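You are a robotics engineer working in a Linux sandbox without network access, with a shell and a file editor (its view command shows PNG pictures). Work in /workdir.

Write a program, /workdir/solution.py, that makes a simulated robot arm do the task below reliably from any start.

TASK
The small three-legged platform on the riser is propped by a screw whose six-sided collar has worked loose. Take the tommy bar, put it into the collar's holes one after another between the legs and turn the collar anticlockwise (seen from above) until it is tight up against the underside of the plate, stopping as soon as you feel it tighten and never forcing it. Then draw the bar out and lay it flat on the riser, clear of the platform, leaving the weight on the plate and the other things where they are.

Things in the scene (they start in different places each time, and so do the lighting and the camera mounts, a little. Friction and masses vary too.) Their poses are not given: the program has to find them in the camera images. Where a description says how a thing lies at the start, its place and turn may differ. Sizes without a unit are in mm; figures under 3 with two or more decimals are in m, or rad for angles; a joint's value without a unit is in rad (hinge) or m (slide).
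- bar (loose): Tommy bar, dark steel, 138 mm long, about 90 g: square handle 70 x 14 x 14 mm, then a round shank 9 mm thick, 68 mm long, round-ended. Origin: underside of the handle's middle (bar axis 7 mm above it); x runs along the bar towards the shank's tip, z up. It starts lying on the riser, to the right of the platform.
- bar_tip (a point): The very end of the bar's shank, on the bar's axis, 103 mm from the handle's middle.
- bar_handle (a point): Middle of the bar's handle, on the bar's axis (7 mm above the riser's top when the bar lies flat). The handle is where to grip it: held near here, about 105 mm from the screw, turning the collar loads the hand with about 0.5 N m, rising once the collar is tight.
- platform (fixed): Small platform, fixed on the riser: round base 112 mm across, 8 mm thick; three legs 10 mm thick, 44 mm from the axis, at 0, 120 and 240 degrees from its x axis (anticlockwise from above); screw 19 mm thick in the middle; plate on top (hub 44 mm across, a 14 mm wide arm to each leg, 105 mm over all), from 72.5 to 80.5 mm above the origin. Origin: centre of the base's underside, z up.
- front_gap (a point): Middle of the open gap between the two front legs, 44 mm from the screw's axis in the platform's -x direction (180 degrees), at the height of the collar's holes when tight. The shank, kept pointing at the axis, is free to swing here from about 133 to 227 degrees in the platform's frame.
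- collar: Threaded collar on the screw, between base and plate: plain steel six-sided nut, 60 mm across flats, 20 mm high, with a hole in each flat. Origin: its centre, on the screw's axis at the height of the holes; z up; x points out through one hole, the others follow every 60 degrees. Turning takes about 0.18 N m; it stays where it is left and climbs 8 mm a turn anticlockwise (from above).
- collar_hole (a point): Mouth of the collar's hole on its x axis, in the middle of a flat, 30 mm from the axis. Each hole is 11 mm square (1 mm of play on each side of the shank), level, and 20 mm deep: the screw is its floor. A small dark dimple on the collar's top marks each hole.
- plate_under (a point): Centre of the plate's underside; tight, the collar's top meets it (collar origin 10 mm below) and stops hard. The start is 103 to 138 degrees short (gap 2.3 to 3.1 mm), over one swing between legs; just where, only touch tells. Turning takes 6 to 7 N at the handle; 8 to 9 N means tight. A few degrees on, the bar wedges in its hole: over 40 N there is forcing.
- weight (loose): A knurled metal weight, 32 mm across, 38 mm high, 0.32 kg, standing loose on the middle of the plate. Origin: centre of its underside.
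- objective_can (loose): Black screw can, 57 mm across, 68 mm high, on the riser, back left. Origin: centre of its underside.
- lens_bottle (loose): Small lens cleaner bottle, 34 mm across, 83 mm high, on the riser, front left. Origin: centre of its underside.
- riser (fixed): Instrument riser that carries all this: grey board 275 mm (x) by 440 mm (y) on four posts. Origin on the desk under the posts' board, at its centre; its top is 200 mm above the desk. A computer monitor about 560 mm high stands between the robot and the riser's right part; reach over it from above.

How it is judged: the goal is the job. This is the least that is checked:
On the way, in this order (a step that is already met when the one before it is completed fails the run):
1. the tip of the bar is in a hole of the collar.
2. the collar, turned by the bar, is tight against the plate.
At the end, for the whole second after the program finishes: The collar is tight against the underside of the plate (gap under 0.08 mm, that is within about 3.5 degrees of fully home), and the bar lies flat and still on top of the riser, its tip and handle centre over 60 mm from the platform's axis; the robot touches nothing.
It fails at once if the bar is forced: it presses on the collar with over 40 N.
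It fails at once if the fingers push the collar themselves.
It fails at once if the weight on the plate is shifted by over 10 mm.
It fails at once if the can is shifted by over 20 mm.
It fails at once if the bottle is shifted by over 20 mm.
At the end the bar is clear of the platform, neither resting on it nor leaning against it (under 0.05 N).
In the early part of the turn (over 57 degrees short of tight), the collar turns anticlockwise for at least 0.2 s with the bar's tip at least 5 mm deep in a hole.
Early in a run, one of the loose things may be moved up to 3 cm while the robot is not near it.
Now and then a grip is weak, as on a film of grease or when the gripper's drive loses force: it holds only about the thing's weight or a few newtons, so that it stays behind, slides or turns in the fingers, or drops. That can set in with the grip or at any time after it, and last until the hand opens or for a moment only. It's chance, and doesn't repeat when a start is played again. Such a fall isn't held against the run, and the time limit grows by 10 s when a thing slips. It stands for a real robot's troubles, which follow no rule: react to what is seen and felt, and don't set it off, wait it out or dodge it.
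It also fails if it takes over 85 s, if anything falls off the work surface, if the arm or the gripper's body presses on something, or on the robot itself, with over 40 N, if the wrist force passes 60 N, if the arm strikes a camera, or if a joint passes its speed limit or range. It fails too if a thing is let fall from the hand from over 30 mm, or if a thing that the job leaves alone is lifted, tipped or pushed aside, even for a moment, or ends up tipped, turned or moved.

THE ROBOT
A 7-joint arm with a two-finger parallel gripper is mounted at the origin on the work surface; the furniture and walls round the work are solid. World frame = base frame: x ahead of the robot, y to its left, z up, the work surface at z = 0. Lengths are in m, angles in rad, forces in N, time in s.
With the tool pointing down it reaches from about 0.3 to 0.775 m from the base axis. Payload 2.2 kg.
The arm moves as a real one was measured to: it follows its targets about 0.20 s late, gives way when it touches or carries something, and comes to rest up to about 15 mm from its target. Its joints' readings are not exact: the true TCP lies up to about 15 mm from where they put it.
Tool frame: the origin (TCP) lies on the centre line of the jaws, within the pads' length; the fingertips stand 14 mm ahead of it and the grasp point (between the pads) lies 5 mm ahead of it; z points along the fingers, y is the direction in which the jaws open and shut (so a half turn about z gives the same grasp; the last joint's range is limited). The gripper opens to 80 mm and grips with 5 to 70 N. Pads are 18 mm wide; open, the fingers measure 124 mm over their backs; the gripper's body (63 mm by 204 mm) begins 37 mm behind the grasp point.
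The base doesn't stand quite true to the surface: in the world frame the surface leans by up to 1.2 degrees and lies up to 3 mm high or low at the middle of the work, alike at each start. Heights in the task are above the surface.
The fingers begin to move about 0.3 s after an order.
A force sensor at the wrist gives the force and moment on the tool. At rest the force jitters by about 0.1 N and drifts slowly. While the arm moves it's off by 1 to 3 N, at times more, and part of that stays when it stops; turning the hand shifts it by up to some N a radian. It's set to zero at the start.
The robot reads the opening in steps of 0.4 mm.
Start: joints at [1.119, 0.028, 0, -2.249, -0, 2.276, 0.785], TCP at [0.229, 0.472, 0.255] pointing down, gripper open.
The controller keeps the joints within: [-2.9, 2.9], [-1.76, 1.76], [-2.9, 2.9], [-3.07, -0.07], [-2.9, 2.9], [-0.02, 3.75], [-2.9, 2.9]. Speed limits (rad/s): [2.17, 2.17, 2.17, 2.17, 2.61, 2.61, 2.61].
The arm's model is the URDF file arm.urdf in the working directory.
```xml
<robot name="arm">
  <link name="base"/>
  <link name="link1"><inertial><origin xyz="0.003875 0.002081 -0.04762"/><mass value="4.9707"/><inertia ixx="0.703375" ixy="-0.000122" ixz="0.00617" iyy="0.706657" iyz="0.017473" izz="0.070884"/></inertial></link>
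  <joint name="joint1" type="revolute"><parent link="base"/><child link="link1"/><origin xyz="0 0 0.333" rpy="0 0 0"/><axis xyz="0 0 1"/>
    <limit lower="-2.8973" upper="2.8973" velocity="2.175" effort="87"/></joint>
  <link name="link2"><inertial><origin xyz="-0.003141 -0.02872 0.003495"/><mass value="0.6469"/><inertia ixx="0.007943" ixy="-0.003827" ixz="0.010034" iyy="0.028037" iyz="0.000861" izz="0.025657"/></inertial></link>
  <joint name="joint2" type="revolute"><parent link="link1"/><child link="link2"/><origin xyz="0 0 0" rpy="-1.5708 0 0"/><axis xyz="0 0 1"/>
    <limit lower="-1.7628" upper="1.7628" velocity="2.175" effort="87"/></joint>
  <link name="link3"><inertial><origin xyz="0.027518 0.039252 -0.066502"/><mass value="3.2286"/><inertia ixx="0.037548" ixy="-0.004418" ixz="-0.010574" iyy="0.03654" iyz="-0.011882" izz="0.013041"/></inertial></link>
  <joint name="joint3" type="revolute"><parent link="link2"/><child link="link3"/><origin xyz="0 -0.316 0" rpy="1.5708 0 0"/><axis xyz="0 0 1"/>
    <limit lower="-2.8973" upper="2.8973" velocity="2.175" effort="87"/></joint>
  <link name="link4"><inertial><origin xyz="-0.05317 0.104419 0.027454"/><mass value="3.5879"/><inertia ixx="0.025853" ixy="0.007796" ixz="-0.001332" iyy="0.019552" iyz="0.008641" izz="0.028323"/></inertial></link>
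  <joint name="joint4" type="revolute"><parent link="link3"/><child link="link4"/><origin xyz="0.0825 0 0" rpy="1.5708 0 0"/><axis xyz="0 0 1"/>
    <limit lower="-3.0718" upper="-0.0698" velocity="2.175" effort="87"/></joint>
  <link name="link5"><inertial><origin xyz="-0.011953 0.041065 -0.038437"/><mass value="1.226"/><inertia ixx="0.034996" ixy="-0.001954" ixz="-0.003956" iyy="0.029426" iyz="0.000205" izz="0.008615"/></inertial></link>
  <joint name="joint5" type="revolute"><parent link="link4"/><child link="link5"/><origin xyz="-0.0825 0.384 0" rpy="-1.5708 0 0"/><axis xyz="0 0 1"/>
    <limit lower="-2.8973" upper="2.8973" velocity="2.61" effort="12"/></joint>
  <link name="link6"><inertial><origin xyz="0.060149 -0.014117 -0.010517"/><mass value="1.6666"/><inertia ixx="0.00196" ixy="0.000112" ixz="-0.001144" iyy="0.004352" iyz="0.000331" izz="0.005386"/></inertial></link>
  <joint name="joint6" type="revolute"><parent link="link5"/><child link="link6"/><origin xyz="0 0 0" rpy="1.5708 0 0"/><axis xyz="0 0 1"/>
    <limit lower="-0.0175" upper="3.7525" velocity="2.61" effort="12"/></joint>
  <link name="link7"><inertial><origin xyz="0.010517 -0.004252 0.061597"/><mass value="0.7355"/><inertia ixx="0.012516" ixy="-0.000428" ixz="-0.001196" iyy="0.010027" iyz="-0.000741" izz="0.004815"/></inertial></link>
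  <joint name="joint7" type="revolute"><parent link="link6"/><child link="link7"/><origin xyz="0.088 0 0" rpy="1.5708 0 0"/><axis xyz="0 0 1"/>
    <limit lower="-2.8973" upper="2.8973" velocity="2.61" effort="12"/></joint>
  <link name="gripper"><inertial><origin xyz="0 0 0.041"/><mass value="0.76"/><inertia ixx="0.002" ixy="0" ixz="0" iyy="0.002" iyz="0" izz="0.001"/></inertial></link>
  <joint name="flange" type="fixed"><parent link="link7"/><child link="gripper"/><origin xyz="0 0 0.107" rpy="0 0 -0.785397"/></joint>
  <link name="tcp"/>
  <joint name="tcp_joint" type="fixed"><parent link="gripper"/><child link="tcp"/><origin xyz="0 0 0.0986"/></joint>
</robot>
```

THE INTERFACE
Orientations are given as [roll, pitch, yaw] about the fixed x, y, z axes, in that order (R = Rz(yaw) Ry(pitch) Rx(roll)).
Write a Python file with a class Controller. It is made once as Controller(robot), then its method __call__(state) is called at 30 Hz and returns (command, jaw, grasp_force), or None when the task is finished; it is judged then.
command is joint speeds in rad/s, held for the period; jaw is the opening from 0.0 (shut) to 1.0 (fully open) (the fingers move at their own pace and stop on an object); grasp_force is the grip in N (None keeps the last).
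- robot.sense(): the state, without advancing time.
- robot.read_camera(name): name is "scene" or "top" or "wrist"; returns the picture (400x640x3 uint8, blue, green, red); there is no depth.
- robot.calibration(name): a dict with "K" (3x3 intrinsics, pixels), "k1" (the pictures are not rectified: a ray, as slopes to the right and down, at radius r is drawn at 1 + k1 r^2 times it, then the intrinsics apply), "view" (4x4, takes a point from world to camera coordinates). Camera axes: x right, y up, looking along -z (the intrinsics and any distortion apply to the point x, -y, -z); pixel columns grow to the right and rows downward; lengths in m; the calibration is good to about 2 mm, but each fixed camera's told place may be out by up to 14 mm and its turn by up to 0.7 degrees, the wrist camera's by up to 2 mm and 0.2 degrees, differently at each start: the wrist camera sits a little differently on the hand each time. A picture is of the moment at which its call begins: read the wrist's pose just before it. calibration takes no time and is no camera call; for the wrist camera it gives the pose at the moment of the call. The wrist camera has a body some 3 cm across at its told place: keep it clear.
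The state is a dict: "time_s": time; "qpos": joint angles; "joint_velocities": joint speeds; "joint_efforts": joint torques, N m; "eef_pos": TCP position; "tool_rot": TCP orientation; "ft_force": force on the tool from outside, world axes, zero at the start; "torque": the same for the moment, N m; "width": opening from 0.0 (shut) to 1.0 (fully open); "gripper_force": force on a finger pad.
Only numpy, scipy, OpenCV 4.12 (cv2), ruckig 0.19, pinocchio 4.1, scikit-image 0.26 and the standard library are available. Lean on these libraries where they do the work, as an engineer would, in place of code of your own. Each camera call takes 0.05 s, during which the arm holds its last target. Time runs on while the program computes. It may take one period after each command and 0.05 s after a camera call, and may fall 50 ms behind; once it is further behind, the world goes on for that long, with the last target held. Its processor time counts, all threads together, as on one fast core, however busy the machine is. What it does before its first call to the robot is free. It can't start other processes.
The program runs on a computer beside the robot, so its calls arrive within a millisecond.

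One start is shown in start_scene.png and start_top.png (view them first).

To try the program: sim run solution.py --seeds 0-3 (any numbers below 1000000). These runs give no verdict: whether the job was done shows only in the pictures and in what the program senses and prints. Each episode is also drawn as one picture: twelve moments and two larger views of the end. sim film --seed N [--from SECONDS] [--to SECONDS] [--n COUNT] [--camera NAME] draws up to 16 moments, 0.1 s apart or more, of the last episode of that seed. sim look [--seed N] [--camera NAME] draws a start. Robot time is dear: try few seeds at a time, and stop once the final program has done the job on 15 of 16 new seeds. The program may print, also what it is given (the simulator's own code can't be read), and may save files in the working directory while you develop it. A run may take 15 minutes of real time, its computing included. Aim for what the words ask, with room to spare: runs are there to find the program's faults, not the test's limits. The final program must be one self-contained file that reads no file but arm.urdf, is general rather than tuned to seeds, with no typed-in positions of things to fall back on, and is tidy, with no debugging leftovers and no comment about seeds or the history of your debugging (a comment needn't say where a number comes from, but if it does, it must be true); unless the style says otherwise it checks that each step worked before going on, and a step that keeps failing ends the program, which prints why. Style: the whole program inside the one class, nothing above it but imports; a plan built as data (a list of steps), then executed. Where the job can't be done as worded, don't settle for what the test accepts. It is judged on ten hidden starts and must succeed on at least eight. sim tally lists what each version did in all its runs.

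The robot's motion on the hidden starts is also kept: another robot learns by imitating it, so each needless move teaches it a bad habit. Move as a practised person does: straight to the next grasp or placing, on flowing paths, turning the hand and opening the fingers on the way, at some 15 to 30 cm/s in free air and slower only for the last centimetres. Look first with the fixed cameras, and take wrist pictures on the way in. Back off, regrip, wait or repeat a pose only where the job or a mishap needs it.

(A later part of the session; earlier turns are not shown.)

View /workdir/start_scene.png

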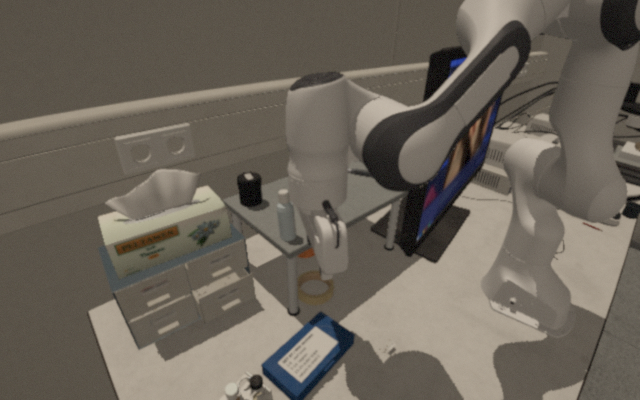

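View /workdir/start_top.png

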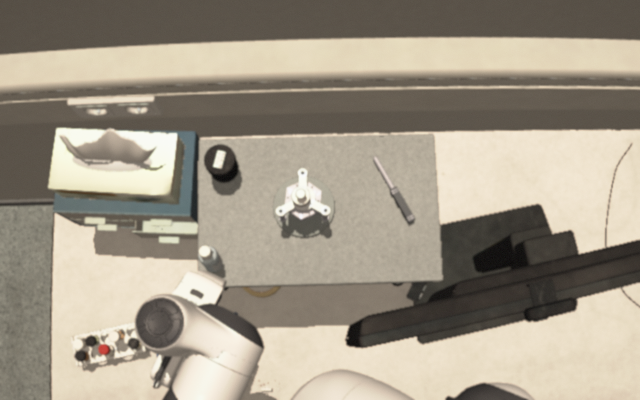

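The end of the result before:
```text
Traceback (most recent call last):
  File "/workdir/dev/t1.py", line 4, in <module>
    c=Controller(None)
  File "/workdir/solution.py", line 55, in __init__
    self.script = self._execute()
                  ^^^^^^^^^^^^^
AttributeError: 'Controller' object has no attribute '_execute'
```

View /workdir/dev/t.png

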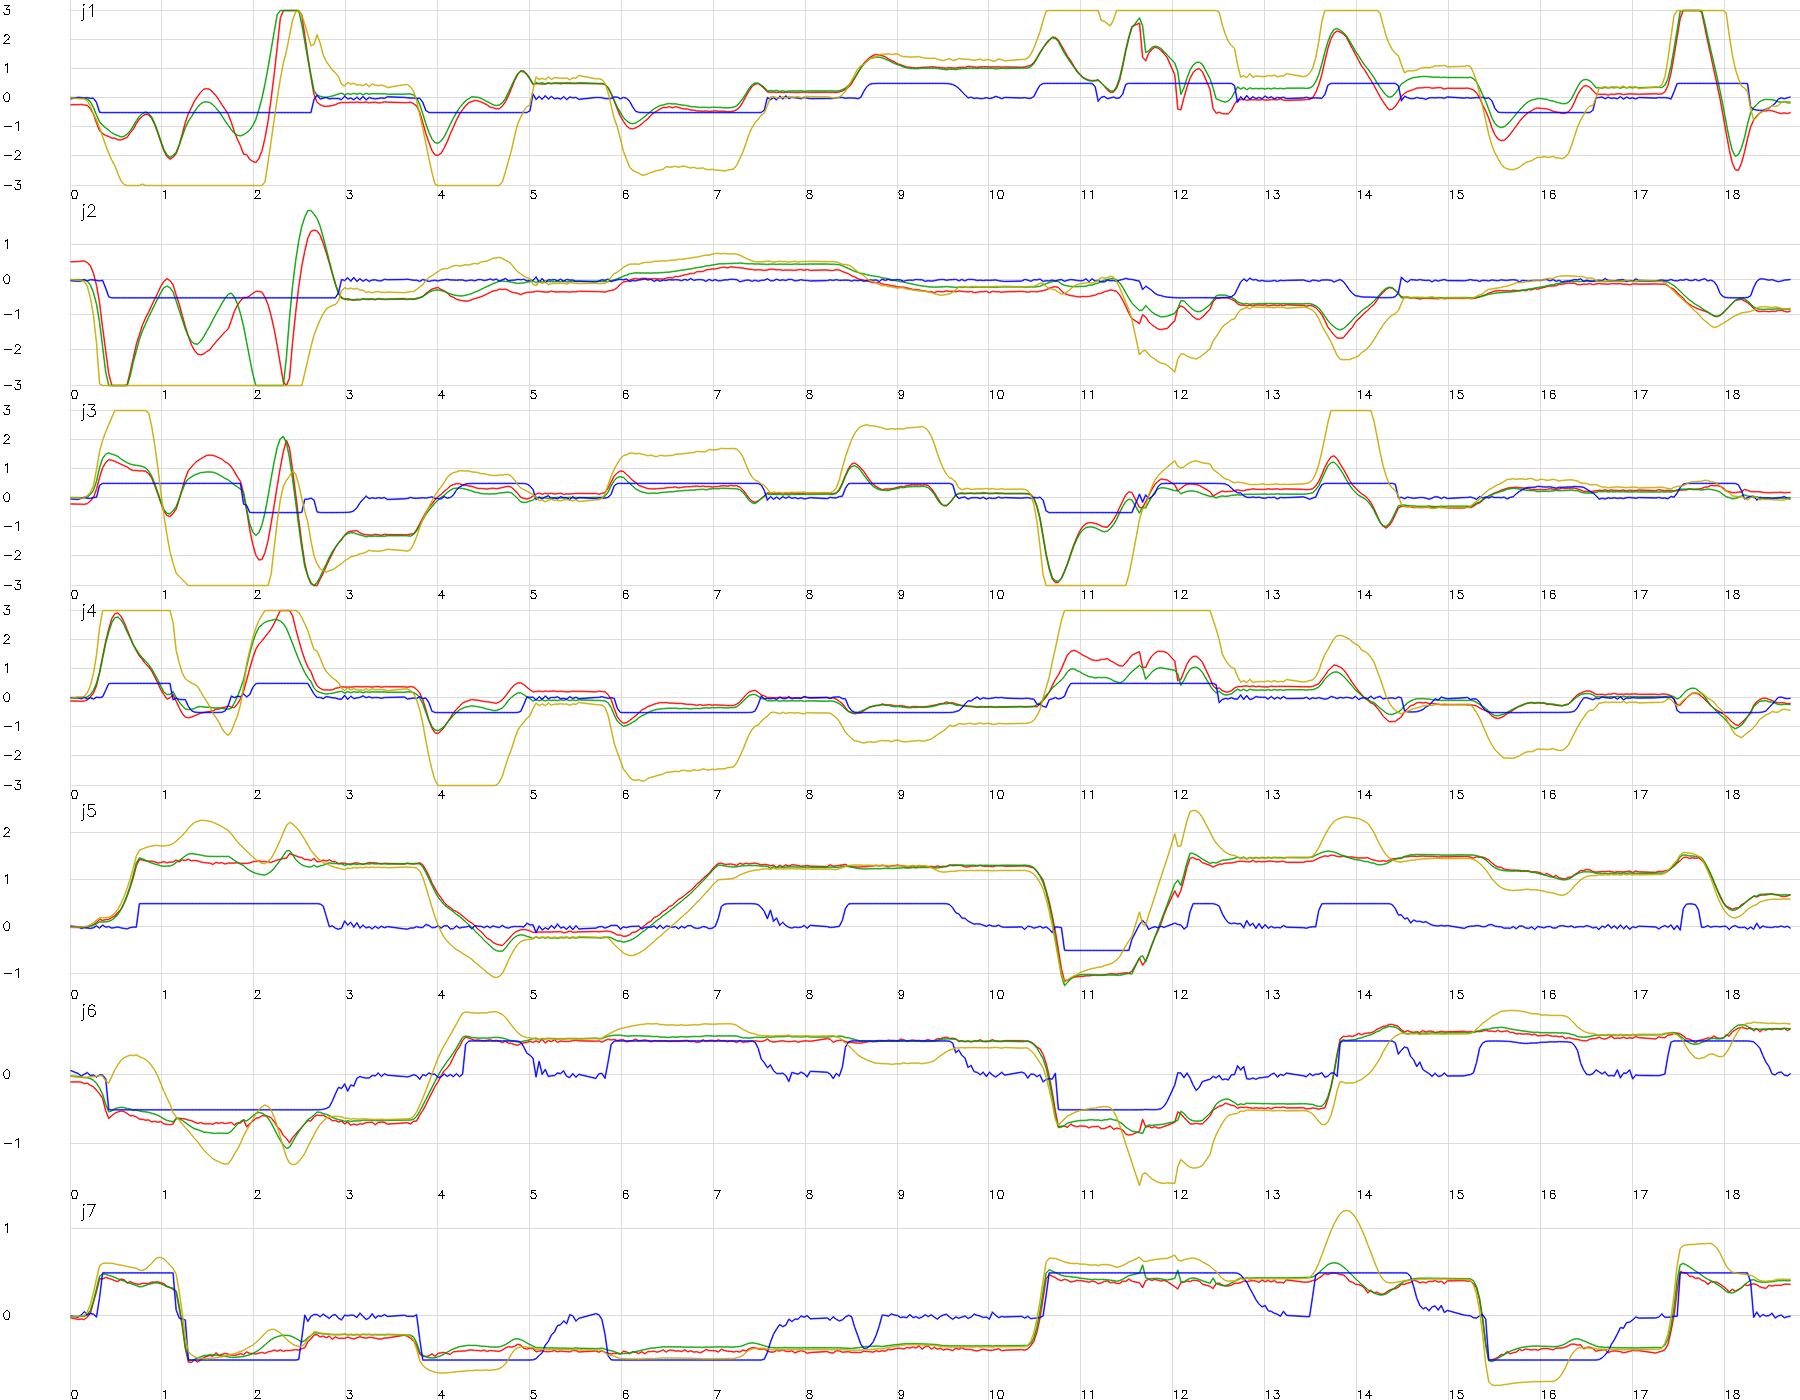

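```bash
cd /workdir; sed -i 's/^c=Controller(None)/c=Controller.__new__(Controller);cv2.setNumThreads(1)/' dev/t1.py; python -m dev.t1
```

View /workdir/dev/t.png

```text
1 no legs
2 no legs
3 [0.5262 0.3247] 5.0 [0.4662 0.1329] 22.0 [0.2375 0.2013] [ 0.2442 -0.9697] [0.5582 0.4407] [0.3736 0.4299] [0.008 0.02  0.005 0.002]
4 [0.4898 0.272 ] -5.0 [0.4785 0.1033] 45.0 [0.2135 0.2084] [ 0.2554 -0.9668] [0.5338 0.444 ] None [0.006 0.015 0.004 0.001]
5 [0.5121 0.289 ] 11.0 [0.4678 0.1305] 38.0 [0.2353 0.2065] [ 0.3166 -0.9485] [0.5501 0.443 ] [0.3927 0.4104] [0.006 0.018 0.004 0.001]
6 [0.5175 0.336 ] -1.0 [0.4393 0.1316] 30.0 [0.2418 0.2153] [ 0.3243 -0.946 ] [0.5695 0.444 ] [0.4215 0.4423] [0.005 0.014 0.004 0.002]
7 [0.5309 0.3408] -3.0 [0.4674 0.1588] 30.0 [0.238  0.2199] [ 0.2337 -0.9723] [0.5589 0.4588] None [0.005 0.014 0.004 0.001]
8 [0.4977 0.3451] 11.0 [0.4404 0.0855] 15.0 [0.2311 0.2082] [ 0.4004 -0.9163] [0.4257 0.4431] [0.3415 0.4622] [0.007 0.015 0.004 0.002]
9 [0.48   0.3183] 9.0 [0.4543 0.0832] -142.0 [0.2398 0.1988] [ 0.3365 -0.9417] [0.562  0.4223] [0.3889 0.4294] [0.005 0.015 0.004 0.002]
10 no legs
11 no legs
12 [0.4872 0.2752] -6.0 [0.4668 0.1603] 22.0 [0.2335 0.219 ] [ 0.2705 -0.9627] [0.5452 0.4232] [0.3856 0.4385] [0.005 0.014 0.004 0.002]
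13 [0.4864 0.3424] -2.0 [0.5004 0.1076] 22.0 [0.241  0.1984] [ 0.34   -0.9404] [0.5684 0.4304] [0.3949 0.4559] [0.004 0.014 0.004 0.002]
14 no legs
15 [0.472  0.2811] -7.0 [0.4682 0.1197] 30.0 [0.2333 0.2019] [ 0.3245 -0.9459] [0.512  0.4191] [0.3859 0.4561] [0.004 0.015 0.004 0.002]
16 [0.5331 0.2343] -0.0 [0.4888 0.0911] 30.0 [0.2416 0.2014] [ 0.3676 -0.93  ] [0.5611 0.4363] None [0.005 0.015 0.004 0.002]
17 [0.4792 0.2467] 1.0 [0.4843 0.1019] 30.0 [0.2364 0.1991] [ 0.4177 -0.9086] [0.5552 0.4327] [0.3835 0.4402] [0.005 0.015 0.004 0.002]
18 [0.5192 0.2875] -6.0 [0.447  0.1061] 45.0 [0.2405 0.2023] [ 0.2661 -0.964 ] [0.5452 0.3995] [0.3823 0.4412] [0.005 0.015 0.004 0.002]
19 [0.4677 0.365 ] -6.0 [0.4872 0.1593] 30.0 [0.2335 0.2075] [ 0.3932 -0.9195] [0.5457 0.441 ] None [0.004 0.014 0.004 0.002]
20 no legs
21 no legs
22 [0.4471 0.2961] 6.0 [0.4618 0.0963] 22.0 [0.2164 0.2062] [ 0.3138 -0.9495] [0.5251 0.4341] None [0.004 0.016 0.004 0.001]
23 no legs
24 [0.4966 0.3244] 3.0 [0.4837 0.1306] 15.0 [0.2363 0.1974] [ 0.3348 -0.9423] [0.5666 0.4284] [0.3999 0.4145] [0.005 0.015 0.004 0.002]
25 [0.462 0.323] -1.0 [0.4329 0.0984] -157.0 [0.2366 0.2222] [ 0.3954 -0.9185] [0.552 0.443] [0.4009 0.4458] [0.005 0.014 0.004 0.002]
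26 [0.4587 0.3005] 8.0 [0.4348 0.0998] 22.0 [0.2314 0.2137] [ 0.3025 -0.9532] [0.5387 0.4345] None [0.005 0.014 0.004 0.001]
27 no legs
28 [0.5038 0.3034] -7.0 [0.463  0.1801] 22.0 [0.2347 0.2199] [ 0.3881 -0.9216] [0.5578 0.4534] [0.3934 0.4275] [0.006 0.016 0.004 0.002]
29 [0.43   0.3275] -3.0 [0.4394 0.0892] -142.0 [0.2178 0.2047] [ 0.2169 -0.9762] [0.498  0.4235] [0.3473 0.4324] [0.005 0.015 0.004 0.001]
30 no legs
31 [0.5019 0.2876] 2.0 [0.4599 0.1256] 0.0 [0.2406 0.2158] [ 0.356  -0.9345] [0.5539 0.4296] [0.3822 0.4513] [0.004 0.014 0.004 0.002]
32 [0.4464 0.3591] -1.0 [0.4329 0.0982] -142.0 [0.2276 0.2146] [ 0.337  -0.9415] [0.5424 0.4451] [0.3948 0.4696] [0.005 0.015 0.004 0.002]
33 no legs
34 no legs
35 [0.461  0.2438] 13.0 [0.432  0.1181] 15.0 [0.2256 0.2099] [ 0.3351 -0.9422] [0.543  0.3958] [0.3449 0.4328] [0.004 0.014 0.004 0.002]
36 [0.4464 0.2734] 1.0 [0.4328 0.0809] 30.0 [0.2268 0.1959] [ 0.3602 -0.9329] [0.5244 0.4154] [0.3621 0.4434] [0.005 0.014 0.004 0.002]
37 [0.4953 0.242 ] 7.0 [0.4297 0.0846] 22.0 [0.221  0.2057] [ 0.3087 -0.9512] [0.5073 0.406 ] [0.3624 0.4067] [0.005 0.015 0.004 0.002]
38 [0.4771 0.3075] 6.0 [0.4365 0.1017] 30.0 [0.2207 0.2016] [ 0.3217 -0.9468] [0.5071 0.4135] [0.3599 0.4534] [0.005 0.014 0.004 0.002]
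39 [0.4937 0.3257] -1.0 [0.4846 0.1101] 15.0 [0.2455 0.1971] [ 0.2213 -0.9752] [0.5537 0.4237] [0.3915 0.4377] [0.005 0.015 0.004 0.002]
40 [0.4646 0.2914] -9.0 [0.4417 0.0862] 7.0 [0.227  0.1996] [ 0.2958 -0.9552] [0.5206 0.4194] [0.3675 0.4358] [0.004 0.016 0.006 0.002]
```

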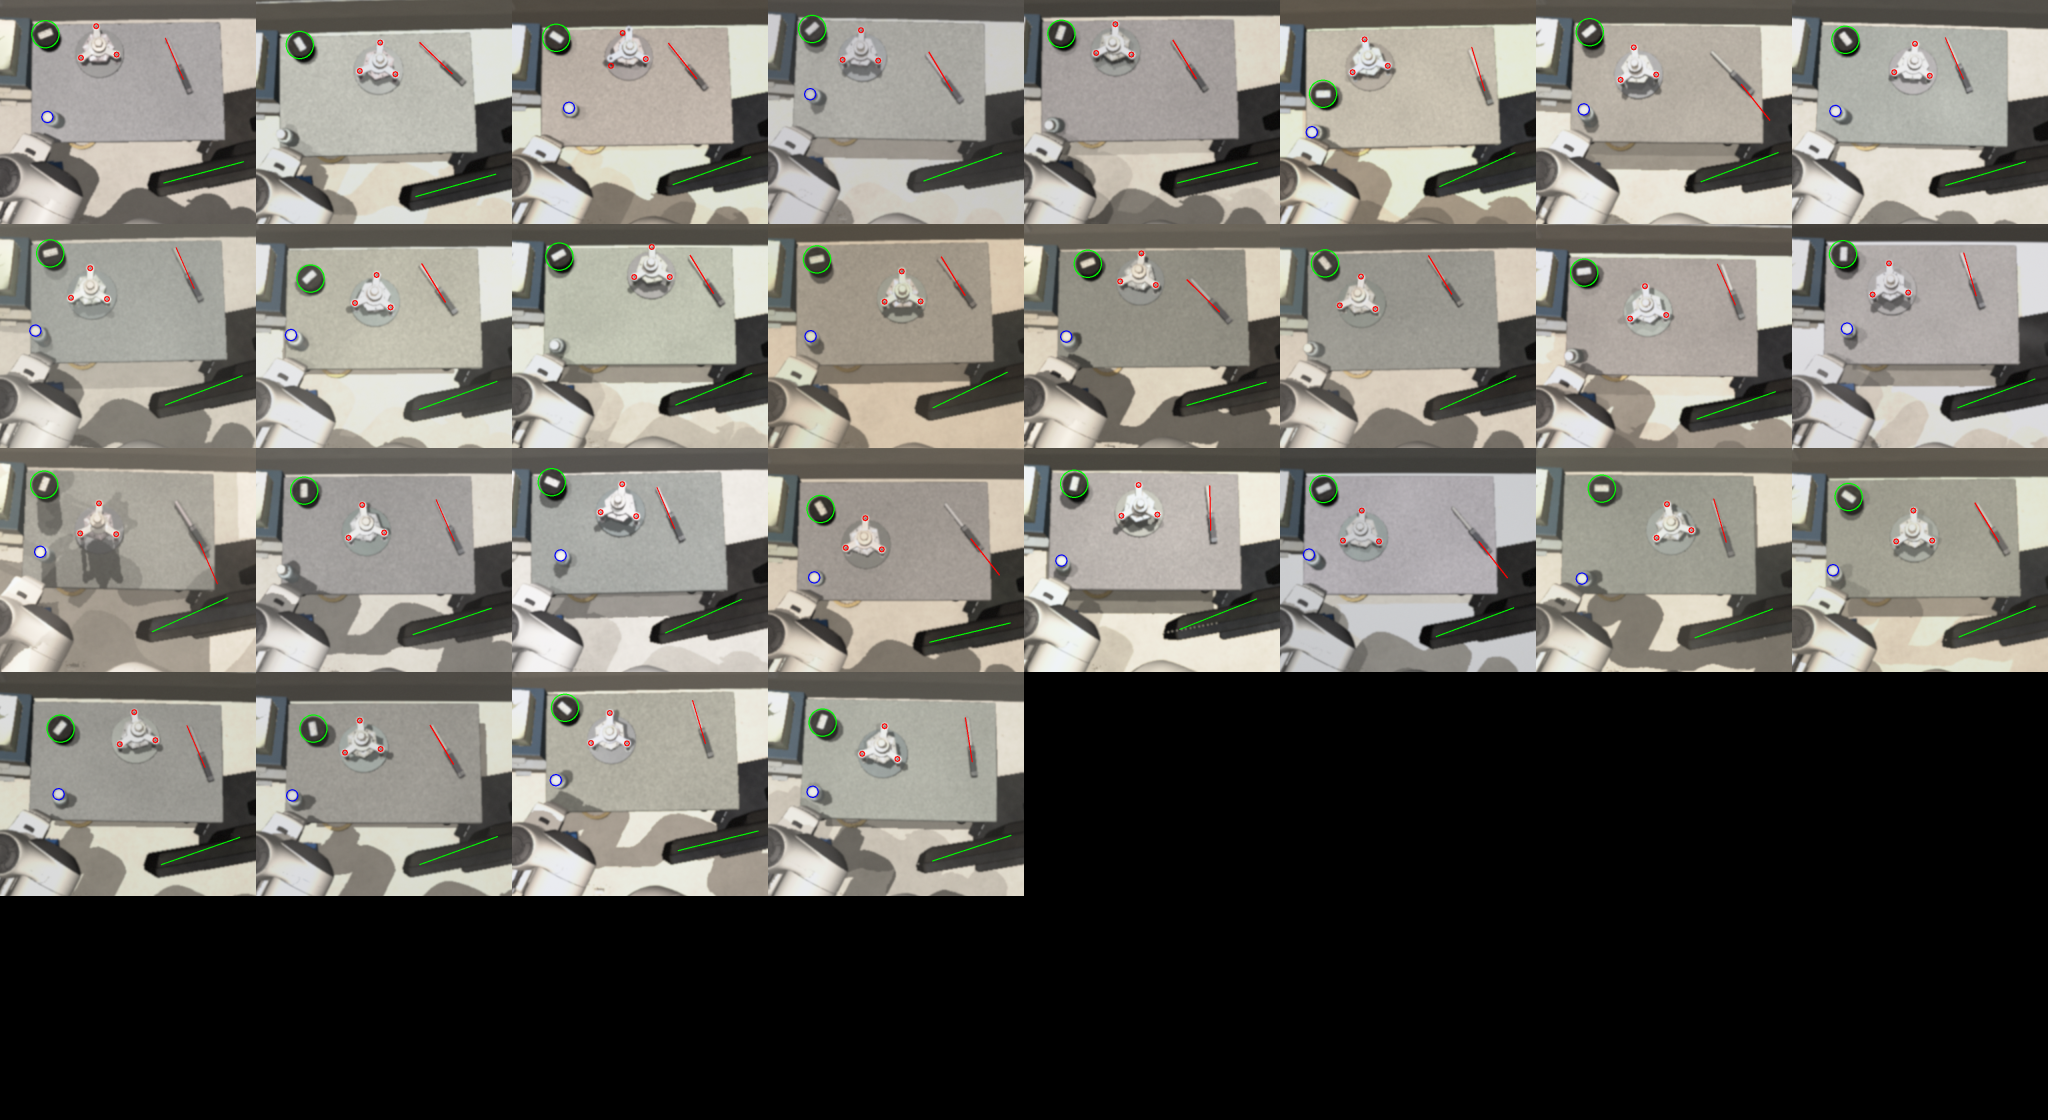

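```bash
cd /workdir; cat > dev/t2.py <<'E'
exec(open('dev/t1.py').read().split('for s in')[0])
for s in (1,2,4,10,19,20,22,23,26,33):
    im=cv2.imread('pics/look_%d.png'%s);v=c.View(cv2.cvtColor(im,6).astype(np.float32),cal['K'],cal['k1'],fw)
    g=c._plan_view(v,np.array([.44,.34,.28]),(.14,.17),.001)[0]
    sm=cv2.GaussianBlur(g,(0,0),.9);d=cv2.erode(sm,c._ring(6))-sm
    e=sm-cv2.dilate(sm,c._ring(13))
    ims.append(np.vstack([np.dstack([np.uint8(np.clip(np.exp(g),0,255))]*3),np.dstack([np.uint8(np.clip(x*700,0,255)) for x in (e,d,d)])]))
cv2.imwrite('dev/t.png',cv2.resize(np.vstack([np.hstack(ims[:5]),np.hstack(ims[5:])]),None,fx=1.3,fy=1.3))
E
python -m dev.t2
```

View /workdir/dev/t.png

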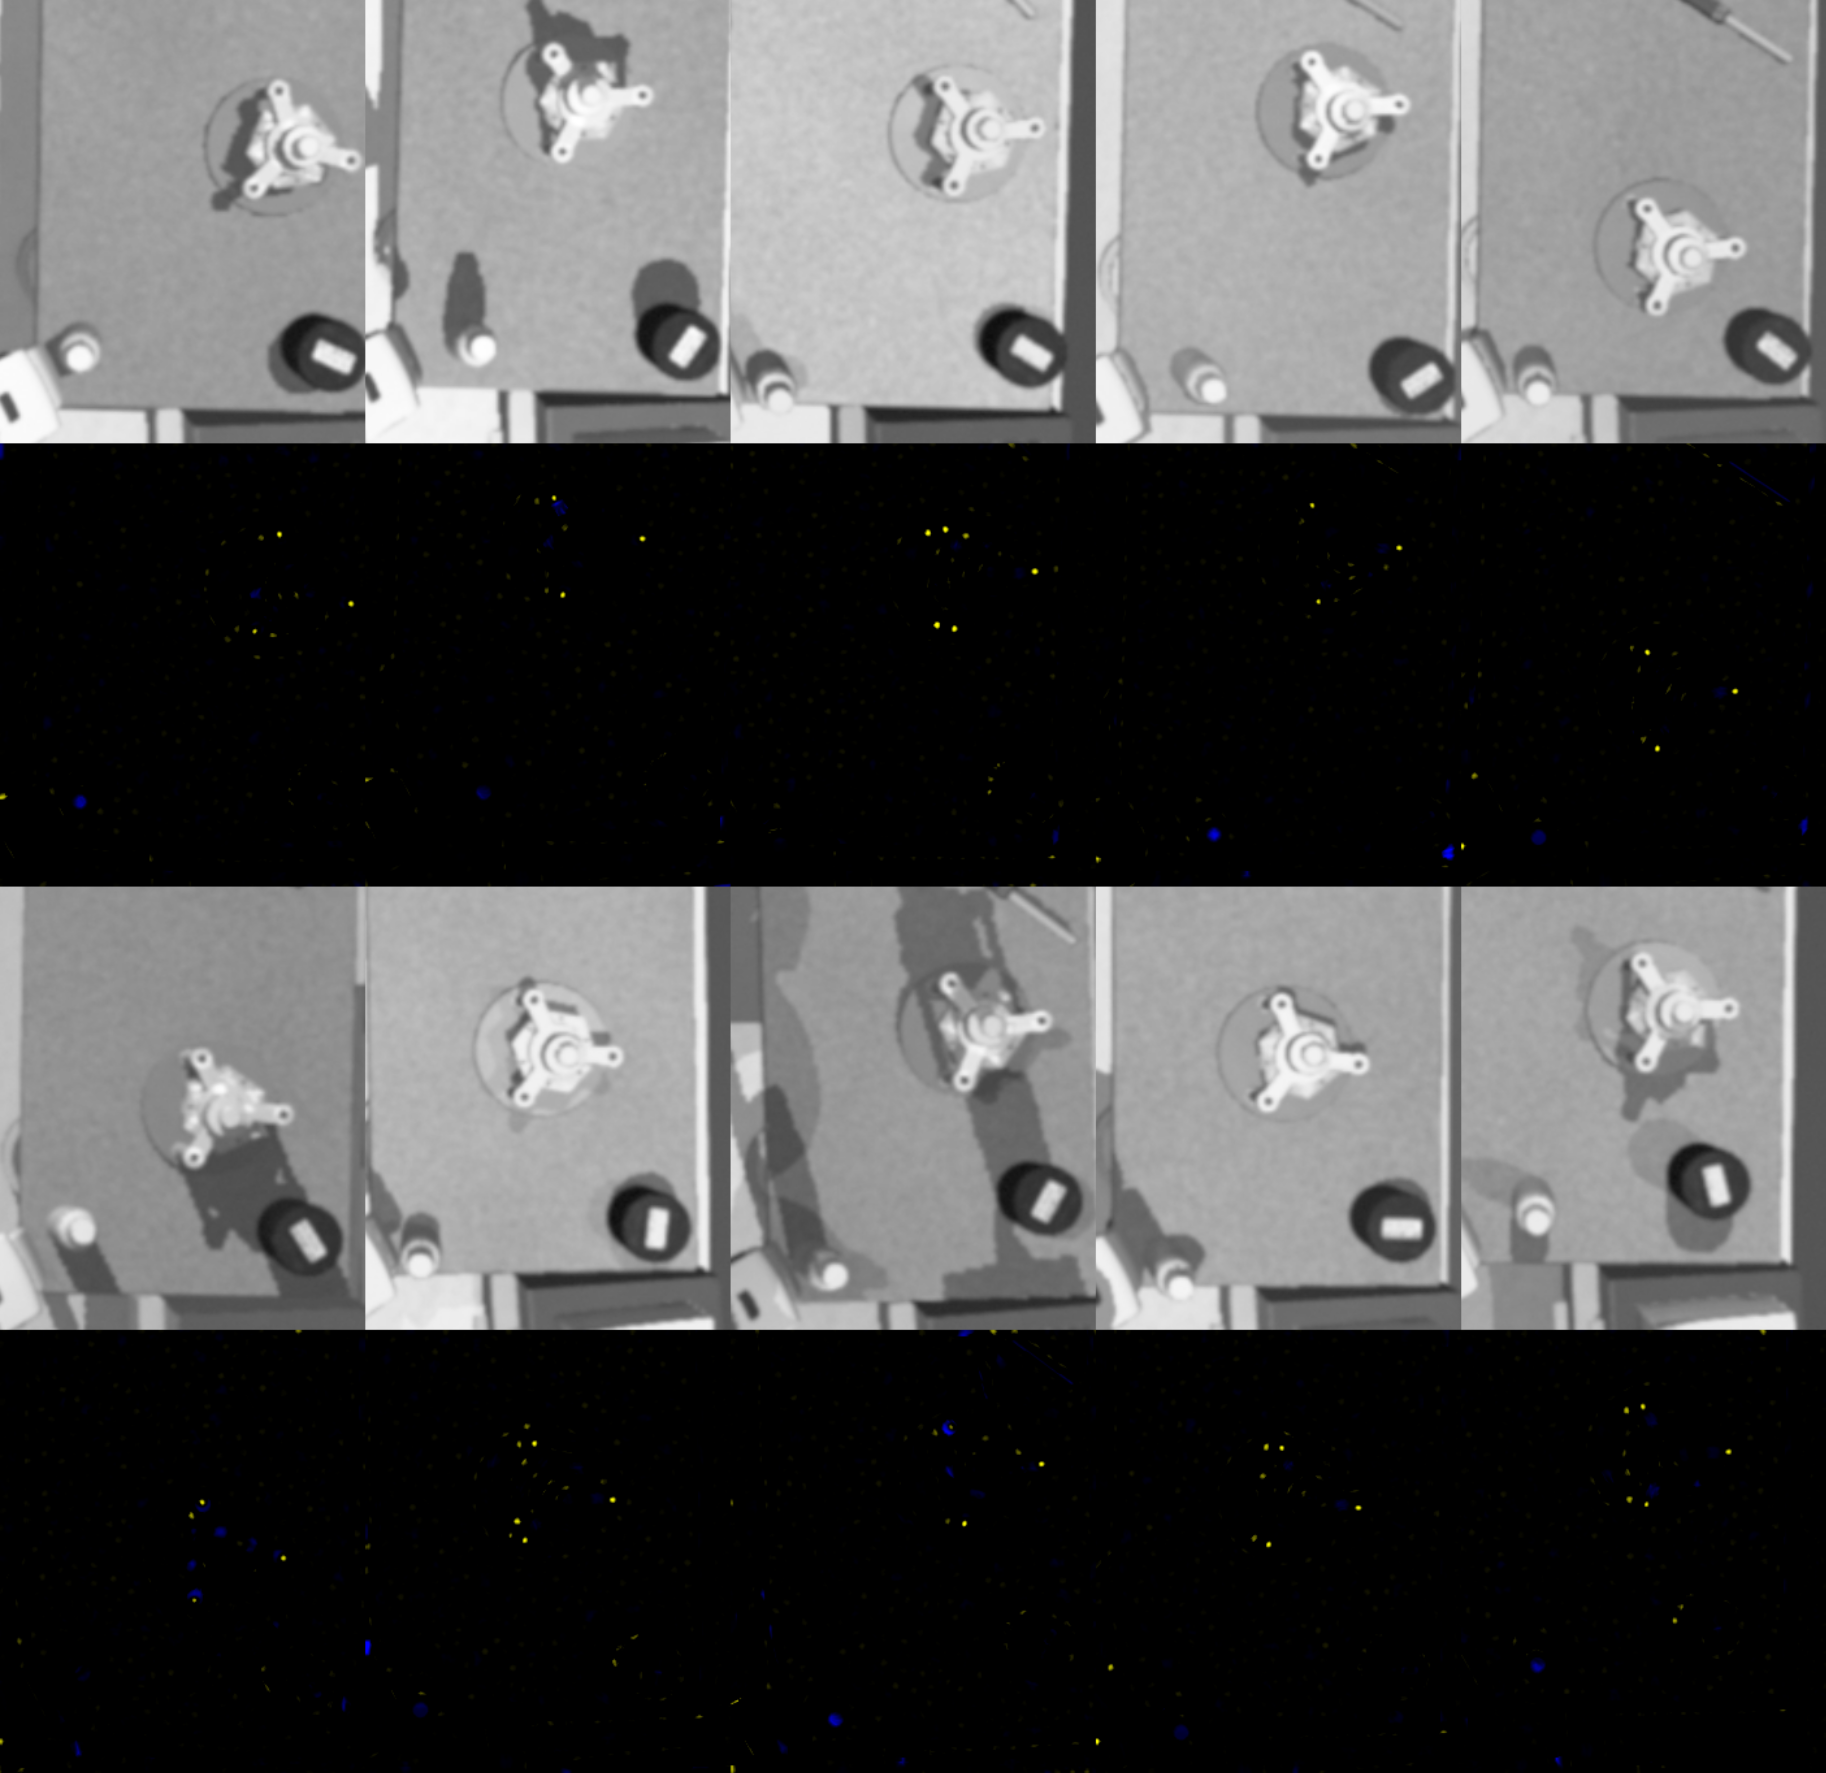

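```bash
cd /workdir; python - <<'E'
s=open('solution.py').read()
a=s.index("    def _spots(");b=s.index("    def _find_bar(")
s=s[:a]+'''    def _spots(self, view, centre, half, step, ring, contrast):
        """Spots darker than a whole ring about them: their places and how clear and brightly ringed each is."""
        image, seen, to_work = self._plan_view(view, centre, half, step)
        smooth = cv2.GaussianBlur(image, (0, 0), 0.13 * ring / step)
        kernel = self._ring(ring / step)
        rim = cv2.erode(smooth, kernel)
        depth = (rim - smooth) * (cv2.erode(seen, kernel, borderValue=0) > 0)
        rows, cols = np.nonzero((depth == cv2.dilate(depth, np.ones(kernel.shape))) & (depth > contrast))
        merit = (depth + rim)[rows, cols]
        order = np.argsort(-merit)[:30]
        n = len(kernel) // 2
        dy, dx = np.mgrid[-n:n + 1, -n:n + 1]
        spots = []
        for row, col in zip(rows[order], cols[order]):
            at = np.array([col, row], float)
            for _ in range(2):
                patch = cv2.getRectSubPix(image, kernel.shape, tuple(at))
                weight = np.clip((rim[row, col] - patch) / depth[row, col] - 0.2, 1e-6, 0.5) * (np.hypot(dx, dy) < n)
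                at += np.average(dx, weights=weight), np.average(dy, weights=weight)
            spots.append(to_work(*at))
        return np.reshape(spots, (-1, 3)), merit[order]

    def _find_legs(self, view, centre, half, step):
        """The three dark screw heads on the plate: the platform's axis and the turn of its rear leg."""
        spots, merit = self._spots(view, centre, half, step, 0.0053, 0.07)
        triples = np.array(list(itertools.combinations(range(len(spots)), 3)), int).reshape(-1, 3)
        sides = np.linalg.norm(spots[triples] - spots[np.roll(triples, 1, axis=1)], axis=2) / np.sqrt(3)
        misfit = (np.ptp(sides, axis=1) + 0.3 * np.abs(sides.mean(axis=1) - self.LEG_RADIUS)) / self.LEG_RADIUS
        if not np.any(misfit < 0.09):
            return None
        legs = spots[triples[np.where(misfit < 0.09, merit[triples].mean(axis=1) - 4 * misfit, 0).argmax()]]
        arms = (legs - legs.mean(axis=0)) @ [1, 1j, 0]
        return legs.mean(axis=0), np.angle((arms ** 3).sum()) / 3

'''+s[b:]
a=s.index("        def line(way)");b=s.index("    def _find_can(")
s=s[:a]+'''        def line(way):
            image = self._plan_view(view, middle + 0.068 * self._ahead(way), (0.026, 0.013), 0.001, way)[0]
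            profile = np.median(image, axis=1)
            left, right = profile[8:-8] - profile[:-16], profile[8:-8] - profile[16:]
            return np.maximum(np.minimum(left, right), np.minimum(-left, -right)).max()
        return self._wrap(max(heading, heading + np.pi, key=line))

    def _find_monitor(self, view):
        """The left end and the direction of the monitor's middle line, at the height of the wrist."""
        centre = self._under_camera(view, self.RISER_TOP + 0.25)
        image, seen, to_work = self._plan_view(view, centre, (0.25, 0.4), 0.002)
        image = cv2.GaussianBlur(image, (0, 0), 1)
        black = np.percentile(image[seen > 0], 3)
        mask = cv2.morphologyEx(np.uint8((image < black + 0.6) & (seen > 0)), cv2.MORPH_OPEN, np.ones((9, 9)))
        labels = cv2.connectedComponents(mask)[1]
        darkness = np.bincount(labels.ravel(), np.maximum(black + 0.4 - image, 0).ravel())
        mask = labels == 1 + darkness[1:].argmax()
        rows = np.nonzero(mask.any(axis=1))[0]
        face = to_work(mask.argmax(axis=1)[rows], rows)[:, :2]
        left = face[-1, 1] - 0.01
        face = face[(face[:, 1] < left - 0.015) & (face[:, 1] > left - 0.18)]
        slope, x = np.polyfit(face[:, 1] - left, face[:, 0], 1)
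        way = -np.array([slope, 1]) / np.hypot(slope, 1)
        return np.array([x, left]) + self.MONITOR_HALF * (way + [-way[1], way[0]]), way

'''+s[b:]
a=s.index("    def _find_bottle(");b=s.index("    @staticmethod\n    def _under")
s=s[:a]+'''    def _find_bottle(self, view, near, half, others):
        """The bottle's white cap, away from the other things (place, radius)."""
        image, _, to_work = self._plan_view(view, np.r_[near[:2], self.RISER_TOP + 0.083], half + 0.014, 0.002)
        image = cv2.GaussianBlur(image, (0, 0), 1.5)
        sides = [np.roll(image, by, (0, 1)) + np.roll(image, np.negative(by), (0, 1))
                 for by in ((7, 0), (5, 5), (0, 7), (5, -5))]
        peak = (image - np.max(sides, axis=0) / 2)[7:-7, 7:-7]
        places = to_work(*np.indices(peak.shape)[::-1] + 7)[..., :2]
        for place, radius in others:
            peak[np.linalg.norm(places - place, axis=-1) < radius] = 0
        return places.reshape(-1, 2)[peak.argmax()] if peak.max() > 0.06 else None

'''+s[b:]
open('solution.py','w').write(s)
E
sed -i 's/(.3,.45),.0015/(.3,.45),.001/; s/np.arange(0,180,7.5)/np.arange(0,180,5)/' dev/t1.py; python -m dev.t1
```

View /workdir/dev/t.png

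```text
1 [0.5262 0.2823] 14.0 [0.5043 0.0922] 20.0 [0.2405 0.2144] [ 0.1859 -0.9826] [0.5602 0.4483] [0.5862 0.4763] [0.025 0.024 0.004 0.002]
2 [0.4695 0.2467] -5.0 [0.4761 0.1947] -160.0 [0.2446 0.2055] [ 0.1439 -0.9896] [0.5495 0.4367] [0.5695 0.4667] [0.016 0.023 0.003 0.002]
3 [0.5261 0.3247] 5.0 [0.4651 0.131 ] 20.0 [0.2377 0.2019] [ 0.1618 -0.9868] [0.5581 0.4407] [0.5761 0.5107] [0.015 0.023 0.003 0.002]
4 [0.4898 0.272 ] -5.0 [0.4784 0.1033] 45.0 [0.2108 0.2107] [ 0.1978 -0.9802] [0.5338 0.444 ] [0.5478 0.478 ] [0.015 0.023 0.003 0.002]
5 [0.5202 0.2851] -1.0 [0.4674 0.1316] 35.0 [0.24   0.2044] [ 0.0947 -0.9955] [0.5502 0.4431] [0.5622 0.4091] [0.015 0.024 0.004 0.002]
6 [0.5177 0.3359] -1.0 [0.4394 0.1314] 30.0 [0.2462 0.214 ] [ 0.0731 -0.9973] [0.5697 0.4439] [0.5897 0.5179] [0.013 0.022 0.003 0.002]
7 [0.531  0.3408] -3.0 [0.4672 0.1577] 35.0 [0.2338 0.2225] [ 0.1919 -0.9814] [0.559  0.4588] [0.583  0.4868] [0.015 0.023 0.004 0.002]
8 [0.4978 0.3451] 11.0 [0.4411 0.087 ] 20.0 [0.237  0.2067] [ 0.1074 -0.9942] [0.4258 0.4431] [0.5618 0.5231] [0.015 0.022 0.004 0.002]
9 [0.48   0.3182] 8.0 [0.4538 0.0823] 40.0 [0.2465 0.195 ] [ 0.0252 -0.9997] [0.562  0.4222] [0.578  0.4982] [0.015 0.023 0.003 0.002]
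10 [0.4897 0.253 ] -4.0 [0.4674 0.1317] 30.0 [0.2411 0.2196] [ 0.1481 -0.989 ] [0.5517 0.463 ] [0.3897 0.471 ] [0.014 0.022 0.003 0.002]
11 [0.4431 0.2872] -9.0 [0.4067 0.1208] 35.0 [0.2174 0.2061] [ 0.0791 -0.9969] [0.5031 0.4252] [0.3491 0.4572] [0.016 0.023 0.004 0.002]
12 [0.4873 0.2752] -6.0 [0.4659 0.1598] 20.0 [0.2372 0.2179] [ 0.0694 -0.9976] [0.5473 0.4212] [0.5733 0.4632] [0.015 0.022 0.003 0.002]
13 [0.4864 0.3424] -2.0 [0.5002 0.1093] 25.0 [0.2399 0.2004] [ 0.1867 -0.9824] [0.5684 0.4304] [0.5864 0.5144] [0.013 0.023 0.003 0.002]
14 [0.4547 0.3381] 12.0 [0.4305 0.128 ] 30.0 [0.2257 0.2026] [ 0.1044 -0.9945] [0.5307 0.4381] [0.3667 0.4621] [0.015 0.022 0.003 0.002]
15 [0.4721 0.2812] -7.0 [0.4683 0.1198] 30.0 [0.2383 0.1999] [ 0.0697 -0.9976] [0.5121 0.4192] [0.5681 0.4572] [0.012 0.021 0.003 0.002]
16 [0.5331 0.2342] -1.0 [0.4888 0.091 ] 30.0 [0.2473 0.2001] [ 0.0787 -0.9969] [0.5611 0.4362] [0.5771 0.4042] [0.015 0.021 0.003 0.002]
17 [0.4792 0.2467] 1.0 [0.4843 0.102 ] 30.0 [0.2362 0.2024] [ 0.1841 -0.9829] [0.5532 0.4327] [0.3812 0.4387] [0.012 0.022 0.003 0.002]
18 [0.5192 0.2875] -6.0 [0.4467 0.1068] 40.0 [0.2447 0.1995] [ 0.0499 -0.9988] [0.5452 0.3995] [0.5732 0.5055] [0.014 0.021 0.003 0.002]
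19 [0.4678 0.365 ] -6.0 [0.4872 0.1593] 30.0 [0.2391 0.2067] [ 0.1068 -0.9943] [0.5458 0.441 ] [0.5638 0.521 ] [0.015 0.021 0.003 0.002]
20 [0.4738 0.3418] 5.0 [0.4598 0.126 ] -150.0 [0.2301 0.2165] [ 0.189 -0.982] [0.5398 0.4458] [0.3618 0.4378] [0.012 0.021 0.003 0.002]
21 [0.4707 0.274 ] -8.0 [0.4407 0.12  ] -180.0 [0.2197 0.2209] [ 0.1163 -0.9932] [0.5427 0.448 ] [0.5627 0.522 ] [0.015 0.021 0.004 0.002]
22 [0.4471 0.2961] 6.0 [0.4609 0.0956] 20.0 [0.2154 0.2079] [ 0.1627 -0.9867] [0.5251 0.4341] [0.4131 0.5521] [0.014 0.021 0.004 0.002]
23 [0.4961 0.2786] -8.0 [0.4961 0.1382] 45.0 [0.2398 0.2264] [ 0.0926 -0.9957] [0.5481 0.4126] [0.3801 0.4706] [0.014 0.022 0.003 0.002]
24 [0.4966 0.3244] 3.0 [0.4862 0.1321] 20.0 [0.2362 0.1998] [ 0.1595 -0.9872] [0.5666 0.4284] [0.4346 0.5504] [0.014 0.022 0.003 0.002]
25 [0.4622 0.323 ] -1.0 [0.4323 0.0982] 25.0 [0.2389 0.2225] [ 0.1002 -0.995 ] [0.5522 0.443 ] [0.4362 0.571 ] [0.012 0.021 0.004 0.003]
26 [0.4587 0.3004] 8.0 [0.4331 0.0996] 25.0 [0.2335 0.2123] [ 0.0902 -0.9959] [0.5387 0.4344] [0.2987 0.4504] [0.012 0.021 0.003 0.002]
27 [0.5101 0.3305] -3.0 [0.4413 0.1229] 25.0 [0.2486 0.2221] [ 0.0788 -0.9969] [0.5241 0.4505] [0.5861 0.4705] [0.015 0.022 0.003 0.003]
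28 [0.5038 0.3034] -7.0 [0.4624 0.1791] 25.0 [0.2408 0.2182] [ 0.0857 -0.9963] [0.5578 0.4534] [0.5678 0.4194] [0.014 0.021 0.004 0.003]
29 [0.43   0.3275] -3.0 [0.4397 0.0884] 35.0 [0.2172 0.2056] [ 0.1486 -0.9889] [0.498  0.4235] [0.27   0.4475] [0.014 0.022 0.004 0.002]
30 [0.4891 0.2374] 4.0 [0.456 0.084] 10.0 [0.2515 0.2032] [ 0.0343 -0.9994] [0.5471 0.4054] [0.4211 0.4394] [0.014 0.023 0.003 0.002]
31 [0.5019 0.2876] 2.0 [0.4602 0.126 ] 5.0 [0.247  0.2134] [ 0.0463 -0.9989] [0.5519 0.4296] [0.5739 0.4676] [0.015 0.024 0.004 0.002]
32 [0.4464 0.3592] -1.0 [0.4333 0.0968] 35.0 [0.2298 0.2155] [ 0.1446 -0.9895] [0.5424 0.4452] [0.4204 0.5692] [0.015 0.023 0.004 0.002]
33 [0.462  0.2653] -2.0 [0.469  0.1129] 25.0 [0.214  0.1975] [ 0.1466 -0.9892] [0.498  0.4013] [0.546  0.4493] [0.015 0.024 0.003 0.002]
34 [0.4517 0.3406] 8.0 [0.4502 0.1473] 20.0 [0.2385 0.2047] [ 0.1974 -0.9803] None [0.3937 0.4446] [0.012 0.022 0.004 0.002]
35 [0.461  0.2438] 13.0 [0.4319 0.1182] 15.0 [0.2263 0.2112] [ 0.1293 -0.9916] [0.543  0.3958] [0.341  0.4338] [0.012 0.021 0.003 0.002]
36 [0.4463 0.2734] 1.0 [0.4327 0.0809] 30.0 [0.2329 0.1936] [ 0.0534 -0.9986] [0.5243 0.4154] [0.4703 0.5154] [0.014 0.023 0.004 0.002]
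37 [0.4952 0.242 ] 7.0 [0.4295 0.0849] 20.0 [0.2211 0.2075] [ 0.1436 -0.9896] [0.5072 0.406 ] [0.5652 0.454 ] [0.014 0.023 0.004 0.002]
38 [0.477  0.3076] 6.0 [0.4364 0.1018] 30.0 [0.2251 0.2   ] [ 0.0757 -0.9971] [0.507  0.4136] [0.559  0.4536] [0.013 0.024 0.003 0.002]
39 [0.4938 0.3257] -1.0 [0.4846 0.1101] 15.0 [0.2464 0.1969] [ 0.1187 -0.9929] [0.5538 0.4237] [0.5818 0.5077] [0.014 0.023 0.003 0.002]
40 [0.4647 0.2914] -9.0 [0.4427 0.0874] 5.0 [0.2323 0.197 ] [ 0.0251 -0.9997] [0.5207 0.4194] [0.4227 0.5434] [0.013 0.024 0.005 0.003]
```

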